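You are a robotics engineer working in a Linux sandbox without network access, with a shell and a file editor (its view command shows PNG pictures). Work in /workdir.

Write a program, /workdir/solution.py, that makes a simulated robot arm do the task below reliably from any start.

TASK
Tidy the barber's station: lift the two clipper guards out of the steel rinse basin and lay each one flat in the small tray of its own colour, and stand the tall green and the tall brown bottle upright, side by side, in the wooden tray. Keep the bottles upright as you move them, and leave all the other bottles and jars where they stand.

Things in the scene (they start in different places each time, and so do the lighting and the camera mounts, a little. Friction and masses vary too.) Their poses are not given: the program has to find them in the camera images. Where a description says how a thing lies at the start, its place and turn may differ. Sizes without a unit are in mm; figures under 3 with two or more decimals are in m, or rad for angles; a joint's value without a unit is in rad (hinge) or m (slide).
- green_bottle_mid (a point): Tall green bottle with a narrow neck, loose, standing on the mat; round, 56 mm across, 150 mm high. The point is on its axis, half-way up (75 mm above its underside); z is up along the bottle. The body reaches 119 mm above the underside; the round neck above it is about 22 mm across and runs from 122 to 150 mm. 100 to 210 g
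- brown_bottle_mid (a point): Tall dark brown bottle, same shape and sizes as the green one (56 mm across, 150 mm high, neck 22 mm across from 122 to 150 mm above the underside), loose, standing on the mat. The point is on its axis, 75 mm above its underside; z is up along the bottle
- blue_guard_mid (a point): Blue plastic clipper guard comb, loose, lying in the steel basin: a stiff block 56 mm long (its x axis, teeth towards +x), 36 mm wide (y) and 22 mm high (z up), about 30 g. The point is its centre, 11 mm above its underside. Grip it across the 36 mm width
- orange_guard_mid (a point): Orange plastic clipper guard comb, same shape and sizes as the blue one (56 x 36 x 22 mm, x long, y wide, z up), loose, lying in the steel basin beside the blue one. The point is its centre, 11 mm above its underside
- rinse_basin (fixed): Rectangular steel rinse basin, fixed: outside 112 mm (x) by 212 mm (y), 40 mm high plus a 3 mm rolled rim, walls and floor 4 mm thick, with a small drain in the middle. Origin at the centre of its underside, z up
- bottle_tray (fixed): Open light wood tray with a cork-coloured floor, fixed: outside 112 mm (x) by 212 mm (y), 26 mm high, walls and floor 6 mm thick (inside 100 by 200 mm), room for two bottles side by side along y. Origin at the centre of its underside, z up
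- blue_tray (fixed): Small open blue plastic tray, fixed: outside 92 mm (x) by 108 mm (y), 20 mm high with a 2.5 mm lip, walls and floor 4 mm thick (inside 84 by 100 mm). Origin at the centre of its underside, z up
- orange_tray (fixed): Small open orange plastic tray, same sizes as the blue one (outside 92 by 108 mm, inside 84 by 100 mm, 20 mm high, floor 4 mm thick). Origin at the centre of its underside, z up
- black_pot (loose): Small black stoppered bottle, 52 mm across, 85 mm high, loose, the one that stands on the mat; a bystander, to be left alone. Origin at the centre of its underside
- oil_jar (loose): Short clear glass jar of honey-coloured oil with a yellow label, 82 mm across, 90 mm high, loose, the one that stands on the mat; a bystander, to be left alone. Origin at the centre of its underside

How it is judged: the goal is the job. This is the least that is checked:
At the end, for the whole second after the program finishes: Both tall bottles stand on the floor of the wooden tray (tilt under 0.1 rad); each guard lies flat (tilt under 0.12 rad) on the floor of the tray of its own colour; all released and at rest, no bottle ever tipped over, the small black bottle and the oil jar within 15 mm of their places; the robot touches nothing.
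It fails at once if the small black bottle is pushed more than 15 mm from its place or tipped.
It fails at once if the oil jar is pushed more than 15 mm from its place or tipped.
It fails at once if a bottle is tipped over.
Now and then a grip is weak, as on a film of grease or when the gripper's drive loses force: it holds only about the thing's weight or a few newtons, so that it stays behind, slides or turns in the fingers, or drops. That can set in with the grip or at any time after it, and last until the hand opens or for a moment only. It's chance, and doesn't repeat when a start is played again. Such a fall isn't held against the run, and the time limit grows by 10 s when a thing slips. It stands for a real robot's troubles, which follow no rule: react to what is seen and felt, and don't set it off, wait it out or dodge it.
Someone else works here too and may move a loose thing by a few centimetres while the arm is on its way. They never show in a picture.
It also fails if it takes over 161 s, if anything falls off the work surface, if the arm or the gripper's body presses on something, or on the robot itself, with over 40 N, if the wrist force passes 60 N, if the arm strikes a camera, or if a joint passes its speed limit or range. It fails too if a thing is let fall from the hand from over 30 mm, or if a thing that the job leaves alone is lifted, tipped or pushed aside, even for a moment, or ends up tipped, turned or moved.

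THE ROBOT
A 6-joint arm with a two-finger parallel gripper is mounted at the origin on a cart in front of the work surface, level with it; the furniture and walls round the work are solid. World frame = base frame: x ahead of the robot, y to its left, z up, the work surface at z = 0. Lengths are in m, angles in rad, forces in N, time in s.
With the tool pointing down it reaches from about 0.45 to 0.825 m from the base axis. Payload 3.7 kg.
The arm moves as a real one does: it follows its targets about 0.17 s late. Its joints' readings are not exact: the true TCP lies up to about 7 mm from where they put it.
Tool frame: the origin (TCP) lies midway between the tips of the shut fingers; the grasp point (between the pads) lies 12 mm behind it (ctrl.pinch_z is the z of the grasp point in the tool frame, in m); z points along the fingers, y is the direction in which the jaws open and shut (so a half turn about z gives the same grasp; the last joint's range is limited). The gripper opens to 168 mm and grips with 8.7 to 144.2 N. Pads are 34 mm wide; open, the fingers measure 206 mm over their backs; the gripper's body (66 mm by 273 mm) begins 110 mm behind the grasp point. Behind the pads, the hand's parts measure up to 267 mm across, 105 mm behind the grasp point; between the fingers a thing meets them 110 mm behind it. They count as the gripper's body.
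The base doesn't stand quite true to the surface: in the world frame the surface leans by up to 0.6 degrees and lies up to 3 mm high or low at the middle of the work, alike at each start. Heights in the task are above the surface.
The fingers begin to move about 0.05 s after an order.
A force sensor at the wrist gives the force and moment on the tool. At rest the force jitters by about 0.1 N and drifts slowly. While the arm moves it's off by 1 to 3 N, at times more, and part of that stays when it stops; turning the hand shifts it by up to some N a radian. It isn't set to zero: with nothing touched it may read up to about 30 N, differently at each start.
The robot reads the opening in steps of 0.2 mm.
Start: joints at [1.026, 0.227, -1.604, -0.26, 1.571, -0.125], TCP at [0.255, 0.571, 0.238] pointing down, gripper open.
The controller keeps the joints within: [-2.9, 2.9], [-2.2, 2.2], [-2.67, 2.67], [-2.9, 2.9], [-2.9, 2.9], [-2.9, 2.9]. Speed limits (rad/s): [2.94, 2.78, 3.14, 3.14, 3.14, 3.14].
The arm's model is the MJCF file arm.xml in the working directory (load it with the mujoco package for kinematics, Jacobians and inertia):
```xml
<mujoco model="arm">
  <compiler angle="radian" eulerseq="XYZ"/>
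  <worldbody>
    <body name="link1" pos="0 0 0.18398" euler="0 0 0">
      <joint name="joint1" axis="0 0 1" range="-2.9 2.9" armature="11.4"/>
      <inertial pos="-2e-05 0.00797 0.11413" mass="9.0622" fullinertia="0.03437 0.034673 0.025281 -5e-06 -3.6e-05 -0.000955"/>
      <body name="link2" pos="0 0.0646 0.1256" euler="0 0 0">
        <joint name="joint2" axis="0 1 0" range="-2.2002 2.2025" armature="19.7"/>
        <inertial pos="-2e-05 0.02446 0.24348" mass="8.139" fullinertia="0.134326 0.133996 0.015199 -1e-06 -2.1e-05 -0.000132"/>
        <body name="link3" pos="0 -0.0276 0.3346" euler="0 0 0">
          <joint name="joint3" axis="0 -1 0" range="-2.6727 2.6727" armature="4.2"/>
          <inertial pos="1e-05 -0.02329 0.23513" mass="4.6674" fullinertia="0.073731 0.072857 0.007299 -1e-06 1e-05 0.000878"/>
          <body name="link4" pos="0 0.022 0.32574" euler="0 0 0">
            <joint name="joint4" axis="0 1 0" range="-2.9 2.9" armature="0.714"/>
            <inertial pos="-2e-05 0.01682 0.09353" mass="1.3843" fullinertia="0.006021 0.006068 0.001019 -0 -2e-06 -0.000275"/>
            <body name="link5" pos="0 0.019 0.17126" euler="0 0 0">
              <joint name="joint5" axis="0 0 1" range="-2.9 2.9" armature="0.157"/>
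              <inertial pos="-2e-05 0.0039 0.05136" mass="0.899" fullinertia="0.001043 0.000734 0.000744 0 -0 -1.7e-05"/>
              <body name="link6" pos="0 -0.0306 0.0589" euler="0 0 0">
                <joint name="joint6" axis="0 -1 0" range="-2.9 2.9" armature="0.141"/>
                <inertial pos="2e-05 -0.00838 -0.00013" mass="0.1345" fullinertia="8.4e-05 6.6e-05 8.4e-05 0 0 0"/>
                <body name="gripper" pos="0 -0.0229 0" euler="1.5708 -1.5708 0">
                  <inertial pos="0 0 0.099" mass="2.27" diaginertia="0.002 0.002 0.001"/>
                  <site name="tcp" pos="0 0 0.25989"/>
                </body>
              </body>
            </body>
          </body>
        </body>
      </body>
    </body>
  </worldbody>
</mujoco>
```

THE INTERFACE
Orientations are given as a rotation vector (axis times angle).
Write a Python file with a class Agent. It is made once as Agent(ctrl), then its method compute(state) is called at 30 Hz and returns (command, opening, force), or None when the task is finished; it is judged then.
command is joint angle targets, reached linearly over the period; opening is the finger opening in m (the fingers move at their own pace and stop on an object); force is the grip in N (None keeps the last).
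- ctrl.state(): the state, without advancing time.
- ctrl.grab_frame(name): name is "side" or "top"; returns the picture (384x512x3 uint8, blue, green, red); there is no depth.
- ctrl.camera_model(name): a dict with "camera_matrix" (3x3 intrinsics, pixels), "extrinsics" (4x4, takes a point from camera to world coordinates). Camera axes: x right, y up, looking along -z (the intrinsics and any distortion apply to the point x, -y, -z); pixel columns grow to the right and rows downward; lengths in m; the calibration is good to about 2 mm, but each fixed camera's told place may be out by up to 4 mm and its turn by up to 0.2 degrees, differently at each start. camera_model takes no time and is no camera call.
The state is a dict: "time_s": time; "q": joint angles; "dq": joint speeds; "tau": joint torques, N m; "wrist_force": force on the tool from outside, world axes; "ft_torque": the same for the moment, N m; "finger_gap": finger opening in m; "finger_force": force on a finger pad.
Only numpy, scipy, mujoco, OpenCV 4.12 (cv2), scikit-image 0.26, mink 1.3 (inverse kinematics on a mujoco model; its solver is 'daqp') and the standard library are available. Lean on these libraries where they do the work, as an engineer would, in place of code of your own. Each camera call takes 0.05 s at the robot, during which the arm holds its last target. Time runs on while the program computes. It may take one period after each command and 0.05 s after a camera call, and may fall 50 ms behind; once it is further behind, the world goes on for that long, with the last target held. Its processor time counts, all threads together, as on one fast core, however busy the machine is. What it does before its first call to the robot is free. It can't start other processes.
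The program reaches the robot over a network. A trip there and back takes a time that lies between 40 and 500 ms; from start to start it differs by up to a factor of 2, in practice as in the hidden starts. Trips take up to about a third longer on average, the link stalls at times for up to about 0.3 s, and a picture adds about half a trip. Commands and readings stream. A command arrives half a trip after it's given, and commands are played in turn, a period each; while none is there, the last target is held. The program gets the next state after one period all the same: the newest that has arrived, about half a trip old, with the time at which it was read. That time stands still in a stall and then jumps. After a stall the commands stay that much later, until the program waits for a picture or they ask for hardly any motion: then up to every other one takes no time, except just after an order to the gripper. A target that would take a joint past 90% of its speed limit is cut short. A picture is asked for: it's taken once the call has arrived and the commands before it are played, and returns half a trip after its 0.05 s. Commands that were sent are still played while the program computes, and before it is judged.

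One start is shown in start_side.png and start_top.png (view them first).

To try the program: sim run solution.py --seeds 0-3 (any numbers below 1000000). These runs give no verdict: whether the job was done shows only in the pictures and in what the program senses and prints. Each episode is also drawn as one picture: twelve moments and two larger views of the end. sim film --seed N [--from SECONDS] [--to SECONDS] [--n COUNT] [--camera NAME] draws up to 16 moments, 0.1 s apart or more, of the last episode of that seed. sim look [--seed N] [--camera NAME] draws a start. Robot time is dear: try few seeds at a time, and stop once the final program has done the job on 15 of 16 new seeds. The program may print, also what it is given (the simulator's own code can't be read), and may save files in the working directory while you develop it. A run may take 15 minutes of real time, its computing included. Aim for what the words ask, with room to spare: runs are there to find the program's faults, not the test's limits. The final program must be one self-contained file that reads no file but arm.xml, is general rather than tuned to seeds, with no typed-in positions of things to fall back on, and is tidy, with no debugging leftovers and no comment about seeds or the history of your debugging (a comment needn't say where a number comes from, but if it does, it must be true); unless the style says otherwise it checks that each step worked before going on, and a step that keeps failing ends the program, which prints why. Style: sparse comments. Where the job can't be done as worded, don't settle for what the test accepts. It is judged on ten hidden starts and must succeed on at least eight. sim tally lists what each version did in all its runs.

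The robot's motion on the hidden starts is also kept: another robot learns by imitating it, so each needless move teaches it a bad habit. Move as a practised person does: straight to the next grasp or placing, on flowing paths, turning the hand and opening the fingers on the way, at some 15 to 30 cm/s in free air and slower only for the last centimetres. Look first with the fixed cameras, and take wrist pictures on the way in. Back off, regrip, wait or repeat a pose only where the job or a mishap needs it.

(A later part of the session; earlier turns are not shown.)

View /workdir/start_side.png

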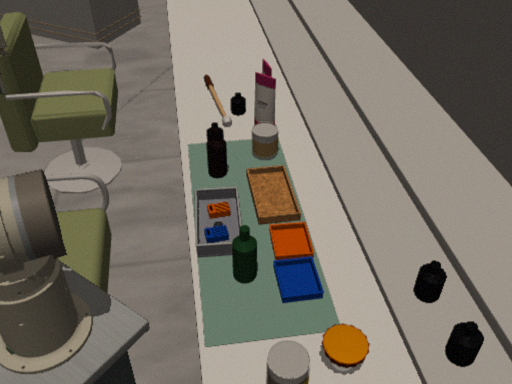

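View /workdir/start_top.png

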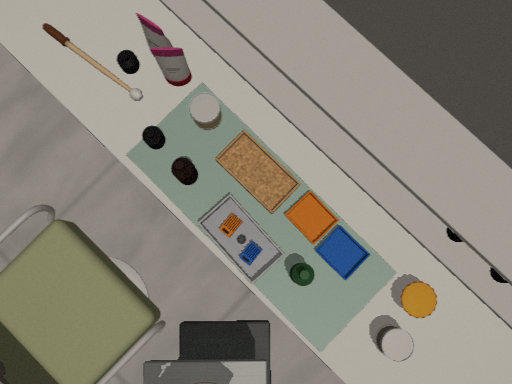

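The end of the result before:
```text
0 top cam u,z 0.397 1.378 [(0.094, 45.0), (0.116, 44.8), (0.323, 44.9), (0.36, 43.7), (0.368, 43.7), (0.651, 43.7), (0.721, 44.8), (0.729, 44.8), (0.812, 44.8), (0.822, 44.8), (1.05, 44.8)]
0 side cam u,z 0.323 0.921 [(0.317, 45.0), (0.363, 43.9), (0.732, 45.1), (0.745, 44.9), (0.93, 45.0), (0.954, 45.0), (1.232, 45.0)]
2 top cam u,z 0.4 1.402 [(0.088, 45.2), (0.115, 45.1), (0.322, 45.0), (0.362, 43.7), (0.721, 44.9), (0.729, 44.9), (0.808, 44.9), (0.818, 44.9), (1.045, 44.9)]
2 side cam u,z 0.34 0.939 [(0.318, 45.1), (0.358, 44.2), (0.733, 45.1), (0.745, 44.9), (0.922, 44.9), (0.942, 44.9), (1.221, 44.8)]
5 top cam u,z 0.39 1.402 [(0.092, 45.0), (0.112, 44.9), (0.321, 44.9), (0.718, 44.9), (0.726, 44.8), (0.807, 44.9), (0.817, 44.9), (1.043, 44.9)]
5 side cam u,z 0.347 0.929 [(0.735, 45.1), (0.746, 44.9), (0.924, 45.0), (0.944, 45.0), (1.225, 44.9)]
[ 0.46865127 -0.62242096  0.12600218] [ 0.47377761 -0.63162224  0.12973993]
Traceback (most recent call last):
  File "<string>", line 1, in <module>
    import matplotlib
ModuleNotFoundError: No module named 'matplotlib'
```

```bash
cd /workdir; cat > probe2.py <<'E'
import numpy as np, cv2, pickle, mujoco, mink
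from scipy.spatial.transform import Rotation as R
class Agent:
    def __init__(s, ctrl):
        s.c=ctrl; s.m=mujoco.MjModel.from_xml_path('arm.xml'); s.cfg=mink.Configuration(s.m)
        s.task=mink.FrameTask('tcp','site',1.,1.); s.st=ctrl.state(); s.cfg.update(s.st['q']); s.g=s.run(); s.log=[]; s.pics=[]
    def ik(s,p):
        c,n=np.cos(p[3]),np.sin(p[3]); Rm=np.array([[-n,c,0],[c,n,0],[0,0,-1.]])
        s.task.set_target(mink.SE3.from_rotation_and_translation(mink.SO3.from_matrix(Rm),p[:3]))
        for _ in range(3): s.cfg.integrate_inplace(mink.solve_ik(s.cfg,[s.task],1.,'daqp',damping=1e-6),1.)
        return s.cfg.q.copy()
    def run(s):
        T=s.cfg.get_transform_frame_to_world('tcp','site').as_matrix(); print(T.round(3))
        p=np.r_[T[:3,3],np.arctan2(T[1,1],T[0,1])]; print(p)
        y=np.pi/4+np.pi*round((p[3]-1.3-np.pi/4)/np.pi)
        for g,dur,o in (([.5,.15,.24,y+.3],2.5,.08),([.68,-.15,.2,y],2,.06),([.68,-.15,.07,y],1.5,.06),([.68,-.15,.07,y],.5,.036),([.68,-.15,.2,y],1.2,.1),([.5,-.12,.2,y],1.2,.1),([.5,-.12,.06,y],1.5,.1),([.5,-.12,.2,y],1.2,.168),([.42,-.3,.2,y-.6],1.5,.168)):
            g=np.array(g)
            for t in np.linspace(0,1,int(dur*30))[1:]:
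                q=s.ik(p+(g-p)*t**3*(10-15*t+6*t*t)); yield q,o,20.
            p=g
            for _ in range(8): yield q,o,20.
            d={'t0':s.st['time_s'],'p':p}
            for n in('side','top'): d[n]=s.c.grab_frame(n); d[n+'_m']=s.c.camera_model(n)
            d['state']=s.c.state(); s.pics.append(d); print(d['t0'],d['state']['time_s'],q.round(3),(d['state']['q']-q).round(4),d['state']['finger_gap'])
        pickle.dump((s.pics,s.log),open('data/m0.pkl','wb'))
    def compute(s,st):
        s.st=st; r=next(s.g,None); s.log.append((st,r)); return r
E
sim run probe2.py --seeds 0 --film; python -c "
import cv2,pickle,numpy as np
P,L=pickle.load(open('data/m0.pkl','rb'))
P=[P[i] for i in (1,2,3,5,6,8)]
for n in('top','side'):
  cv2.imwrite(n+'_all.png',np.vstack([np.hstack([cv2.resize(d[n][0:340,90:410],None,fx=2,fy=2,interpolation=cv2.INTER_CUBIC) for d in P[i:i+3]]) for i in (0,3)]))
"; ls pics
```

View /workdir/top_all.png

View /workdir/side_all.png

```text
seed 0: ran (22.67 s)
  peaks (forces smoothed over 0.04 s; joint_speed as a share of its limit): {'wrist_N': 2.14, 'joint_speed': 0.32}
  printed:
    [[ 0.408  0.913 -0.     0.255]
     [ 0.913 -0.408 -0.     0.571]
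     [-0.001 -0.    -1.     0.238]
     [ 0.     0.     0.     1.   ]]
    [ 0.25463379  0.5706088   0.23834704 -0.41979189]
    2.6417 3.3 [ 0.141 -0.081 -1.931 -0.279  1.571  0.627] [ 0.0001 -0.0001 -0.      0.      0.      0.    ] 0.080095
    5.5667 6.2667 [-0.329  0.466 -1.401 -0.296  1.571  0.456] [ 0.0004 -0.0001 -0.0001 -0.      0.      0.    ] 0.060023
    8.0 8.6667 [-0.329  0.642 -1.568 -0.639  1.571  0.456] [ 0.     -0.0001  0.      0.      0.      0.    ] 0.060023
    9.375 10.0833 [-0.329  0.642 -1.568 -0.639  1.571  0.456] [ 0.  0. -0. -0.  0.  0.] 0.036091
    11.5083 12.2 [-0.329  0.466 -1.401 -0.296  1.571  0.456] [-0.0001  0.0002 -0.0001 -0.      0.     -0.    ] 0.09997400000000001
    13.6667 14.4083 [-0.388 -0.061 -2.043 -0.411  1.571  0.398] [0.     0.0005 0.0001 0.     0.     0.    ] 0.09997400000000001
    16.1167 16.7917 [-0.388  0.249 -2.248 -0.927  1.571  0.398] [-0.     -0.0002  0.      0.      0.     -0.    ] 0.09997400000000001
    18.2417 18.8833 [-0.388 -0.061 -2.043 -0.411  1.571  0.398] [-0.      0.0006 -0.0001 -0.      0.      0.    ] 0.16791
    20.6167 21.2833 [-0.772 -0.055 -2.038 -0.411  1.571  0.613] [ 0.0002 -0.     -0.      0.     -0.0002 -0.    ] 0.16791
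seed 0 drawn, picture: /workdir/pics/film_13_0.png
1 run
film_13_0.png
look_1.png
look_2.png
look_3.png
look_4.png
```

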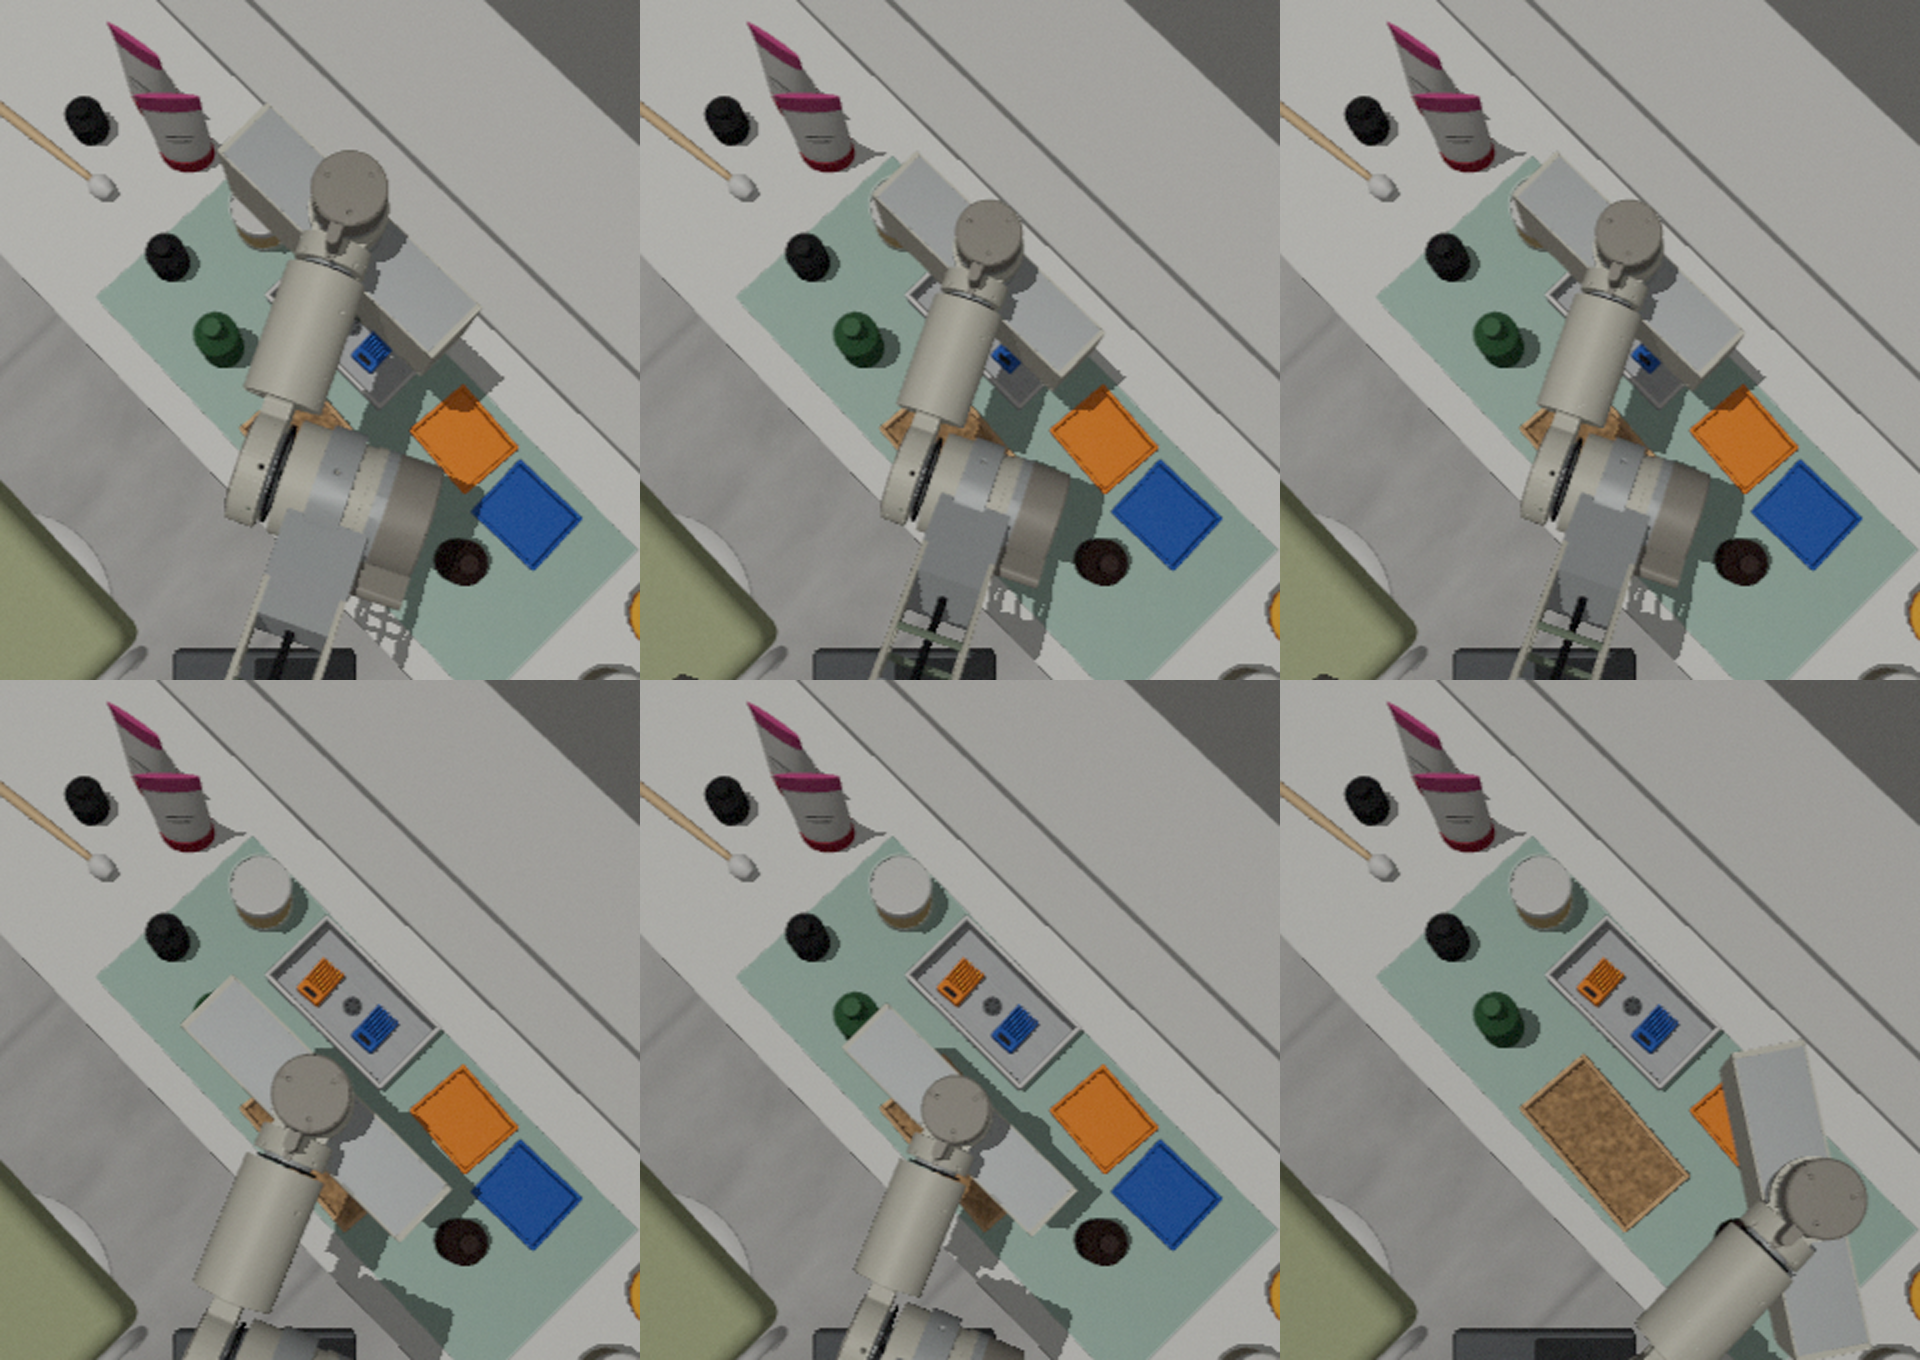

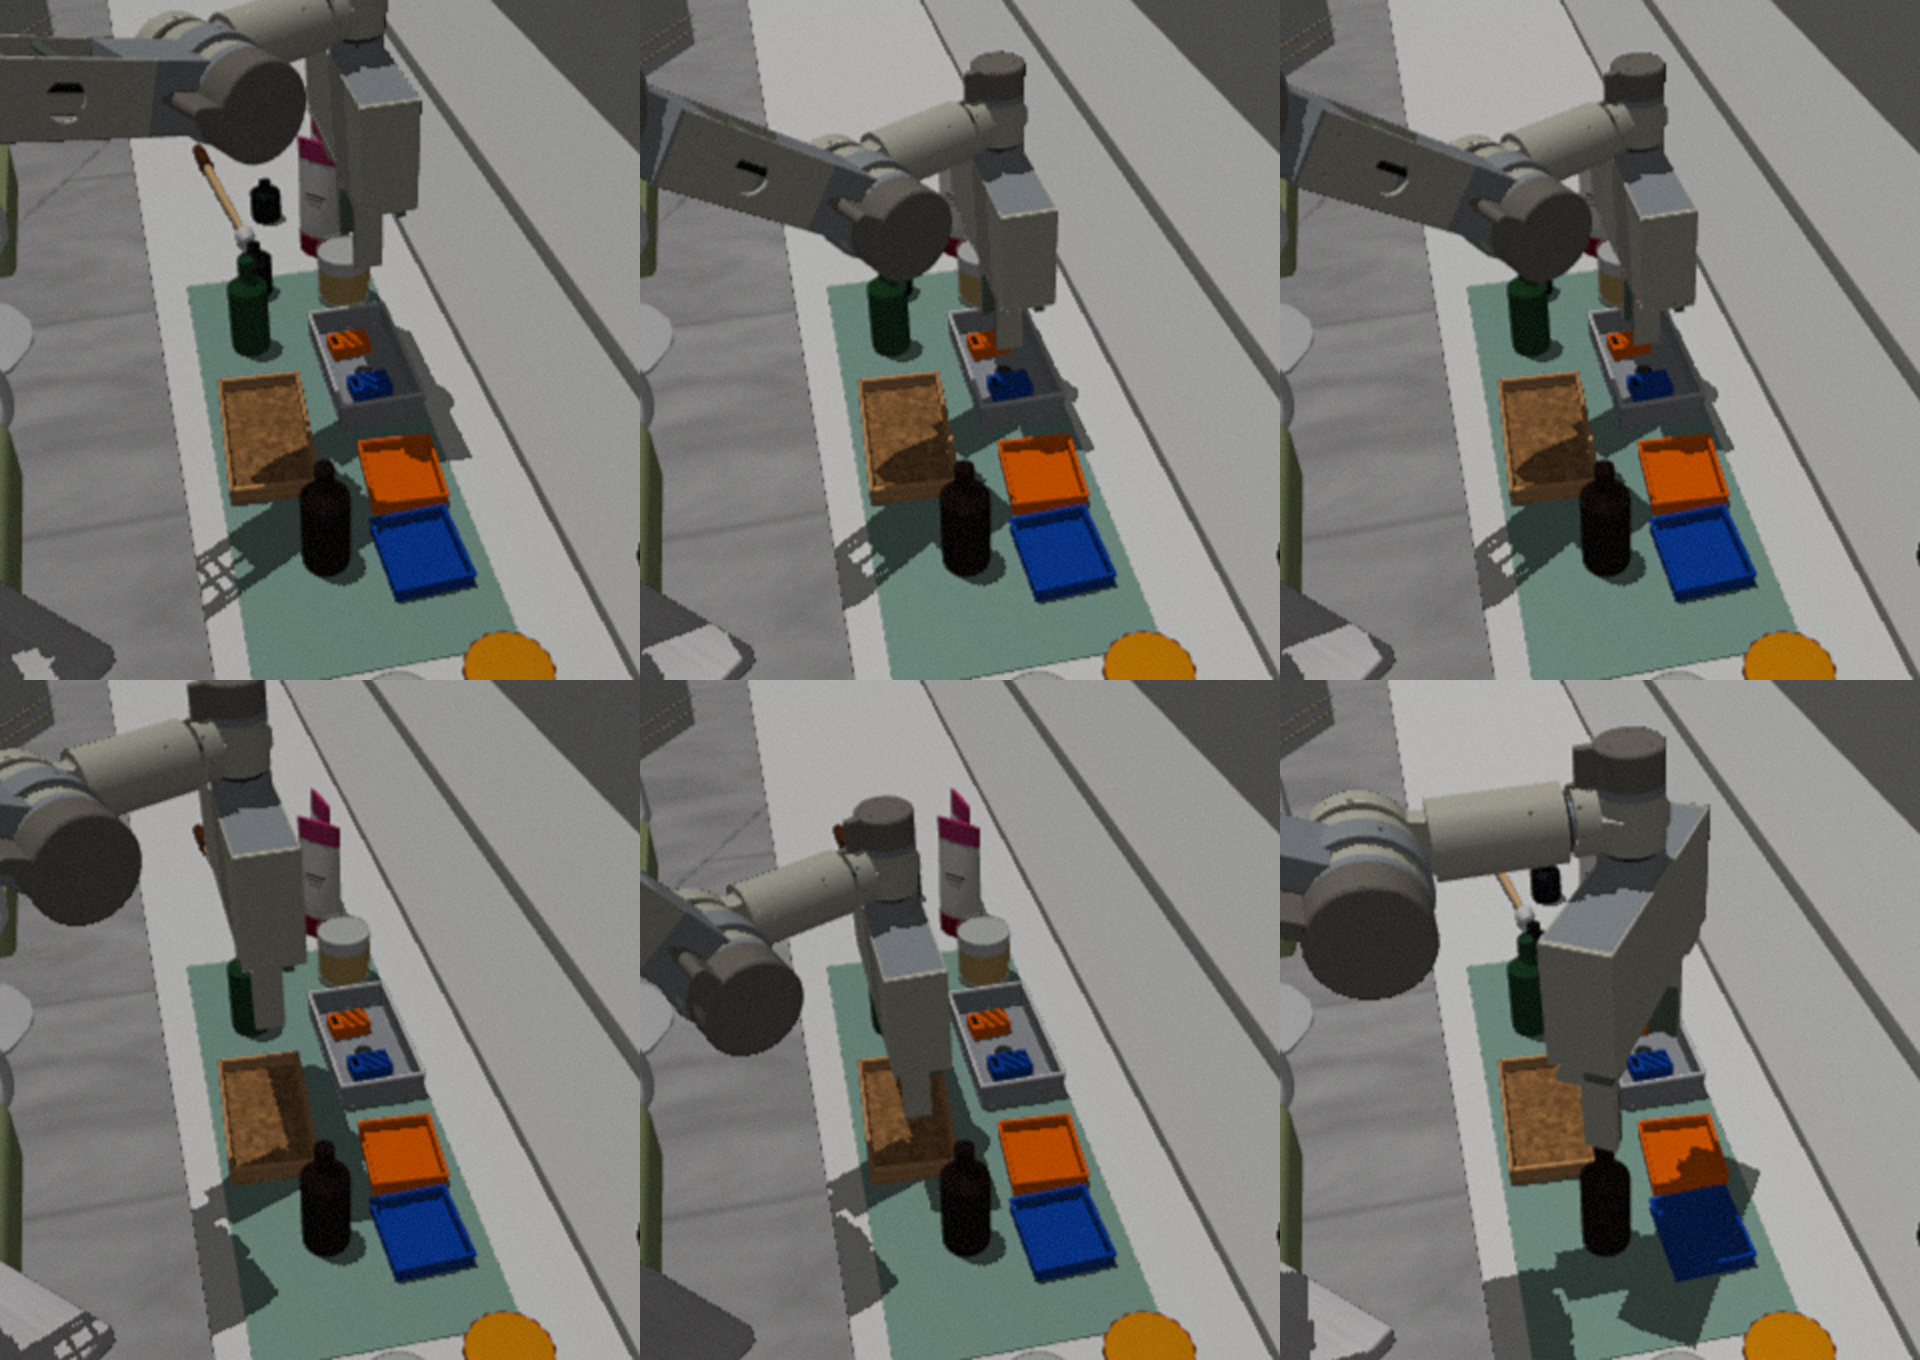

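View /workdir/pics/film_13_0.png

```bash
cd /workdir; sim film --seed 0 --camera x; python -c "
import pickle,numpy as np
P,L=pickle.load(open('data/m0.pkl','rb'))
for s,r in L[:260:4]: print(round(s['time_s'],3),(s['q']-r[0]).round(3)[:3],s['wrist_force'].round(1),s['ft_torque'].round(2),round(s['finger_gap'],4),s['finger_force'])
"
```

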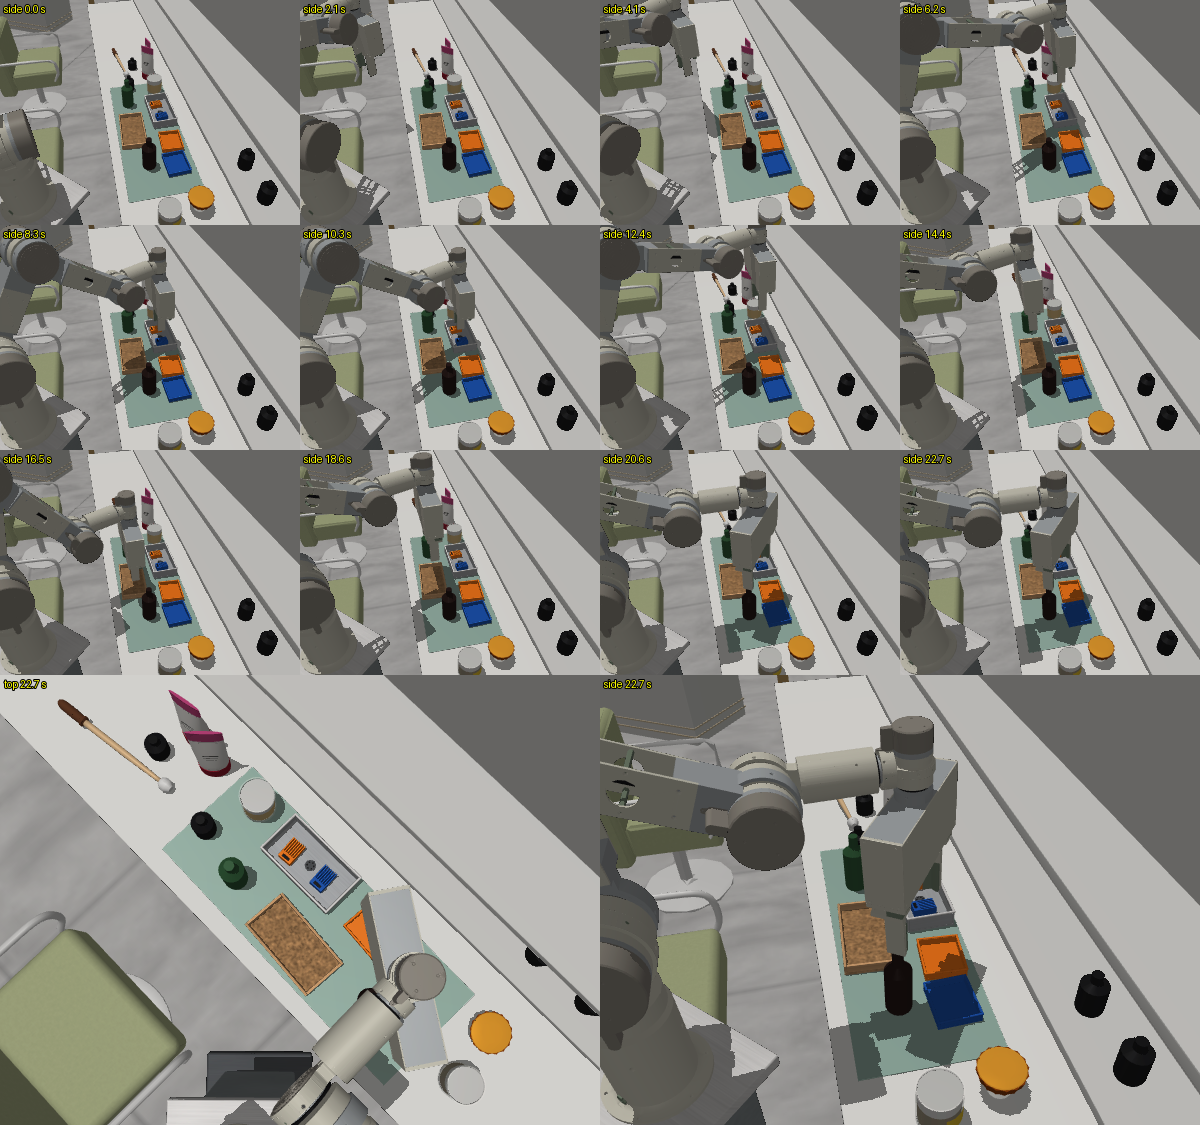

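```text
0.0 [0.    0.    0.001] [  8.6  16.6 -27.8] [ 0.39 -0.5  -0.18] 0.1681 0.0
0.025 [0.002 0.003 0.004] [  8.6  16.5 -27.7] [ 0.38 -0.5  -0.17] 0.1681 0.0
0.175 [0.01  0.013 0.016] [  8.6  16.7 -27.8] [ 0.38 -0.51 -0.17] 0.1673 0.0
0.267 [0.029 0.033 0.041] [  8.6  16.4 -28. ] [ 0.39 -0.51 -0.17] 0.1573 0.0
0.417 [0.058 0.064 0.078] [  7.7  17.  -27.7] [ 0.45 -0.45 -0.18] 0.1345 0.0
0.575 [0.093 0.097 0.113] [  7.2  18.4 -29. ] [ 0.48 -0.43 -0.17] 0.1098 0.0
0.717 [0.131 0.125 0.14 ] [  7.1  17.2 -28.2] [ 0.5  -0.42 -0.16] 0.0876 0.0
0.825 [0.179 0.151 0.164] [  6.9  17.2 -27.6] [ 0.47 -0.41 -0.17] 0.0809 0.0
0.942 [0.227 0.165 0.172] [  7.6  15.9 -28.8] [ 0.4  -0.42 -0.16] 0.0801 0.0
1.117 [0.248 0.144 0.142] [  7.1  18.5 -27.9] [ 0.42 -0.35 -0.15] 0.0801 0.0
1.233 [0.281 0.126 0.12 ] [  8.3  17.8 -28.2] [ 0.36 -0.35 -0.14] 0.0801 0.0
1.375 [0.285 0.086 0.08 ] [  8.3  18.8 -29.5] [ 0.31 -0.32 -0.11] 0.0801 0.0
1.517 [0.27  0.043 0.039] [  9.5  18.1 -28.2] [ 0.28 -0.29 -0.1 ] 0.0801 0.0
1.617 [0.269 0.012 0.012] [  8.4  17.6 -26.8] [ 0.26 -0.28 -0.07] 0.0801 0.0
1.767 [ 0.219 -0.019 -0.015] [  8.6  18.2 -28.9] [ 0.22 -0.24 -0.04] 0.0801 0.0
1.917 [ 0.165 -0.034 -0.028] [ 11.   15.4 -26.7] [ 0.2  -0.27 -0.02] 0.0801 0.0
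2.033 [ 0.131 -0.038 -0.033] [ 10.3  16.5 -27.6] [ 0.27 -0.15  0.  ] 0.0801 0.0
2.167 [ 0.084 -0.031 -0.028] [  8.6  15.4 -28.4] [ 0.22 -0.17  0.01] 0.0801 0.0
2.3 [ 0.044 -0.02  -0.018] [  9.1  16.2 -27.3] [ 0.21 -0.15  0.03] 0.0801 0.0
2.45 [ 0.016 -0.009 -0.008] [  9.1  16.1 -28.1] [ 0.25 -0.15  0.03] 0.0801 0.0
2.567 [ 0.006 -0.003 -0.003] [  9.4  15.4 -27.6] [ 0.28 -0.14  0.04] 0.0801 0.0
3.4 [ 0.001 -0.    -0.   ] [  9.   16.1 -28. ] [ 0.35 -0.09  0.05] 0.0801 0.0
3.508 [ 0.009 -0.004 -0.002] [  9.   16.2 -28.2] [ 0.35 -0.1   0.05] 0.0801 0.0
3.658 [ 0.03  -0.015 -0.008] [  9.   16.  -28.1] [ 0.35 -0.1   0.04] 0.0726 0.0
3.783 [ 0.065 -0.036 -0.02 ] [  8.7  16.1 -27.8] [ 0.39 -0.07  0.06] 0.0612 0.0
3.925 [ 0.108 -0.067 -0.04 ] [  7.8  17.3 -28.1] [ 0.45 -0.02  0.06] 0.06 0.0
4.058 [ 0.148 -0.105 -0.07 ] [  8.3  17.  -26.8] [ 0.49 -0.    0.06] 0.06 0.0
4.2 [ 0.173 -0.144 -0.107] [  9.   16.3 -26.8] [0.48 0.   0.05] 0.06 0.0
4.317 [ 0.191 -0.187 -0.153] [  8.3  17.2 -27.7] [ 0.48 -0.01  0.06] 0.06 0.0
4.467 [ 0.181 -0.21  -0.191] [  8.3  18.1 -29.1] [ 0.45 -0.04  0.07] 0.06 0.0
4.592 [ 0.168 -0.226 -0.224] [  9.3  16.4 -29. ] [ 0.42 -0.02  0.08] 0.06 0.0
4.733 [ 0.137 -0.215 -0.231] [  9.8  15.1 -26.7] [ 0.38 -0.07  0.08] 0.06 0.0
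4.867 [ 0.106 -0.188 -0.216] [  9.5  14.9 -27.7] [ 0.35 -0.06  0.09] 0.06 0.0
4.992 [ 0.077 -0.149 -0.182] [ 10.8  15.3 -27.7] [ 0.33 -0.1   0.09] 0.06 0.0
5.133 [ 0.045 -0.095 -0.122] [  7.6  14.5 -29.7] [ 0.3  -0.11  0.09] 0.06 0.0
5.267 [ 0.021 -0.048 -0.066] [ 10.2  13.7 -28. ] [ 0.29 -0.12  0.09] 0.06 0.0
5.392 [ 0.007 -0.018 -0.028] [  9.   15.4 -28.7] [ 0.28 -0.12  0.1 ] 0.06 0.0
5.533 [ 0.001 -0.004 -0.007] [  9.2  15.1 -28.1] [ 0.34 -0.09  0.1 ] 0.06 0.0
6.375 [ 0.    -0.001  0.002] [  9.1  16.2 -28.3] [ 0.43 -0.04  0.1 ] 0.06 0.0
6.508 [ 0.    -0.005  0.011] [  8.6  15.9 -28. ] [ 0.43 -0.04  0.09] 0.06 0.0
6.625 [ 0.    -0.016  0.03 ] [  8.5  16.1 -27.8] [ 0.42 -0.04  0.1 ] 0.06 0.0
6.775 [ 0.    -0.033  0.057] [  8.7  15.8 -27.2] [ 0.43 -0.05  0.11] 0.06 0.0
6.9 [ 0.    -0.054  0.079] [  8.3  15.8 -25.8] [ 0.43 -0.03  0.1 ] 0.06 0.0
7.042 [ 0.    -0.074  0.088] [  8.7  15.6 -26.4] [ 0.42 -0.03  0.09] 0.06 0.0
7.158 [ 0.    -0.09   0.087] [  9.3  17.1 -25.6] [ 0.42 -0.05  0.09] 0.06 0.0
7.3 [ 0.    -0.092  0.071] [  8.8  15.7 -27.9] [ 0.41 -0.04  0.11] 0.06 0.0
7.442 [ 0.    -0.08   0.049] [  8.2  17.1 -28.4] [ 0.42 -0.04  0.09] 0.06 0.0
7.558 [ 0.    -0.061  0.033] [  9.2  16.5 -28.4] [ 0.43 -0.04  0.09] 0.06 0.0
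7.7 [ 0.    -0.033  0.015] [  8.6  16.4 -29.3] [ 0.42 -0.05  0.1 ] 0.06 0.0
7.842 [ 0.    -0.012  0.005] [  9.1  16.1 -28.3] [ 0.42 -0.04  0.1 ] 0.06 0.0
7.967 [ 0.    -0.003  0.002] [  8.6  15.8 -28.4] [ 0.42 -0.03  0.1 ] 0.06 0.0
8.758 [ 0. -0.  0.] [  8.9  16.1 -27.6] [ 0.42 -0.04  0.1 ] 0.06 0.0
8.908 [ 0. -0.  0.] [  8.7  15.8 -27.6] [ 0.43 -0.04  0.09] 0.06 0.0
9.042 [ 0. -0.  0.] [  8.8  16.  -27.6] [ 0.42 -0.05  0.09] 0.0492 0.0
9.175 [ 0. -0.  0.] [  8.7  15.9 -27.5] [ 0.42 -0.04  0.09] 0.0371 0.0
9.308 [ 0. -0. -0.] [  8.8  15.7 -27.6] [ 0.42 -0.04  0.1 ] 0.0361 0.0
10.117 [ 0.  0. -0.] [  9.   15.7 -27.5] [ 0.43 -0.05  0.1 ] 0.0361 0.0
10.225 [ 0.     0.009 -0.003] [  8.7  16.  -27.5] [ 0.42 -0.04  0.09] 0.0361 0.0
10.392 [ 0.     0.032 -0.014] [  8.8  16.  -27.9] [ 0.43 -0.04  0.11] 0.0423 0.0
10.492 [ 0.     0.068 -0.036] [  9.1  15.5 -27.6] [ 0.41 -0.08  0.09] 0.0567 0.0
10.65 [-0.     0.097 -0.064] [  9.1  15.4 -29.2] [ 0.42 -0.04  0.1 ] 0.0813 0.0
10.775 [-0.     0.108 -0.091] [  8.   15.  -28.1] [ 0.41 -0.07  0.1 ] 0.0975 0.0
10.917 [-0.     0.095 -0.104] [  9.8  15.3 -29.2] [ 0.43 -0.03  0.1 ] 0.0998 0.0
11.058 [-0.     0.065 -0.092] [  9.5  16.3 -27.6] [ 0.42 -0.03  0.09] 0.1 0.0
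11.175 [-0.     0.038 -0.065] [  7.3  16.4 -27.6] [ 0.42 -0.03  0.1 ] 0.1 0.0
refused: cameras: side, top
```

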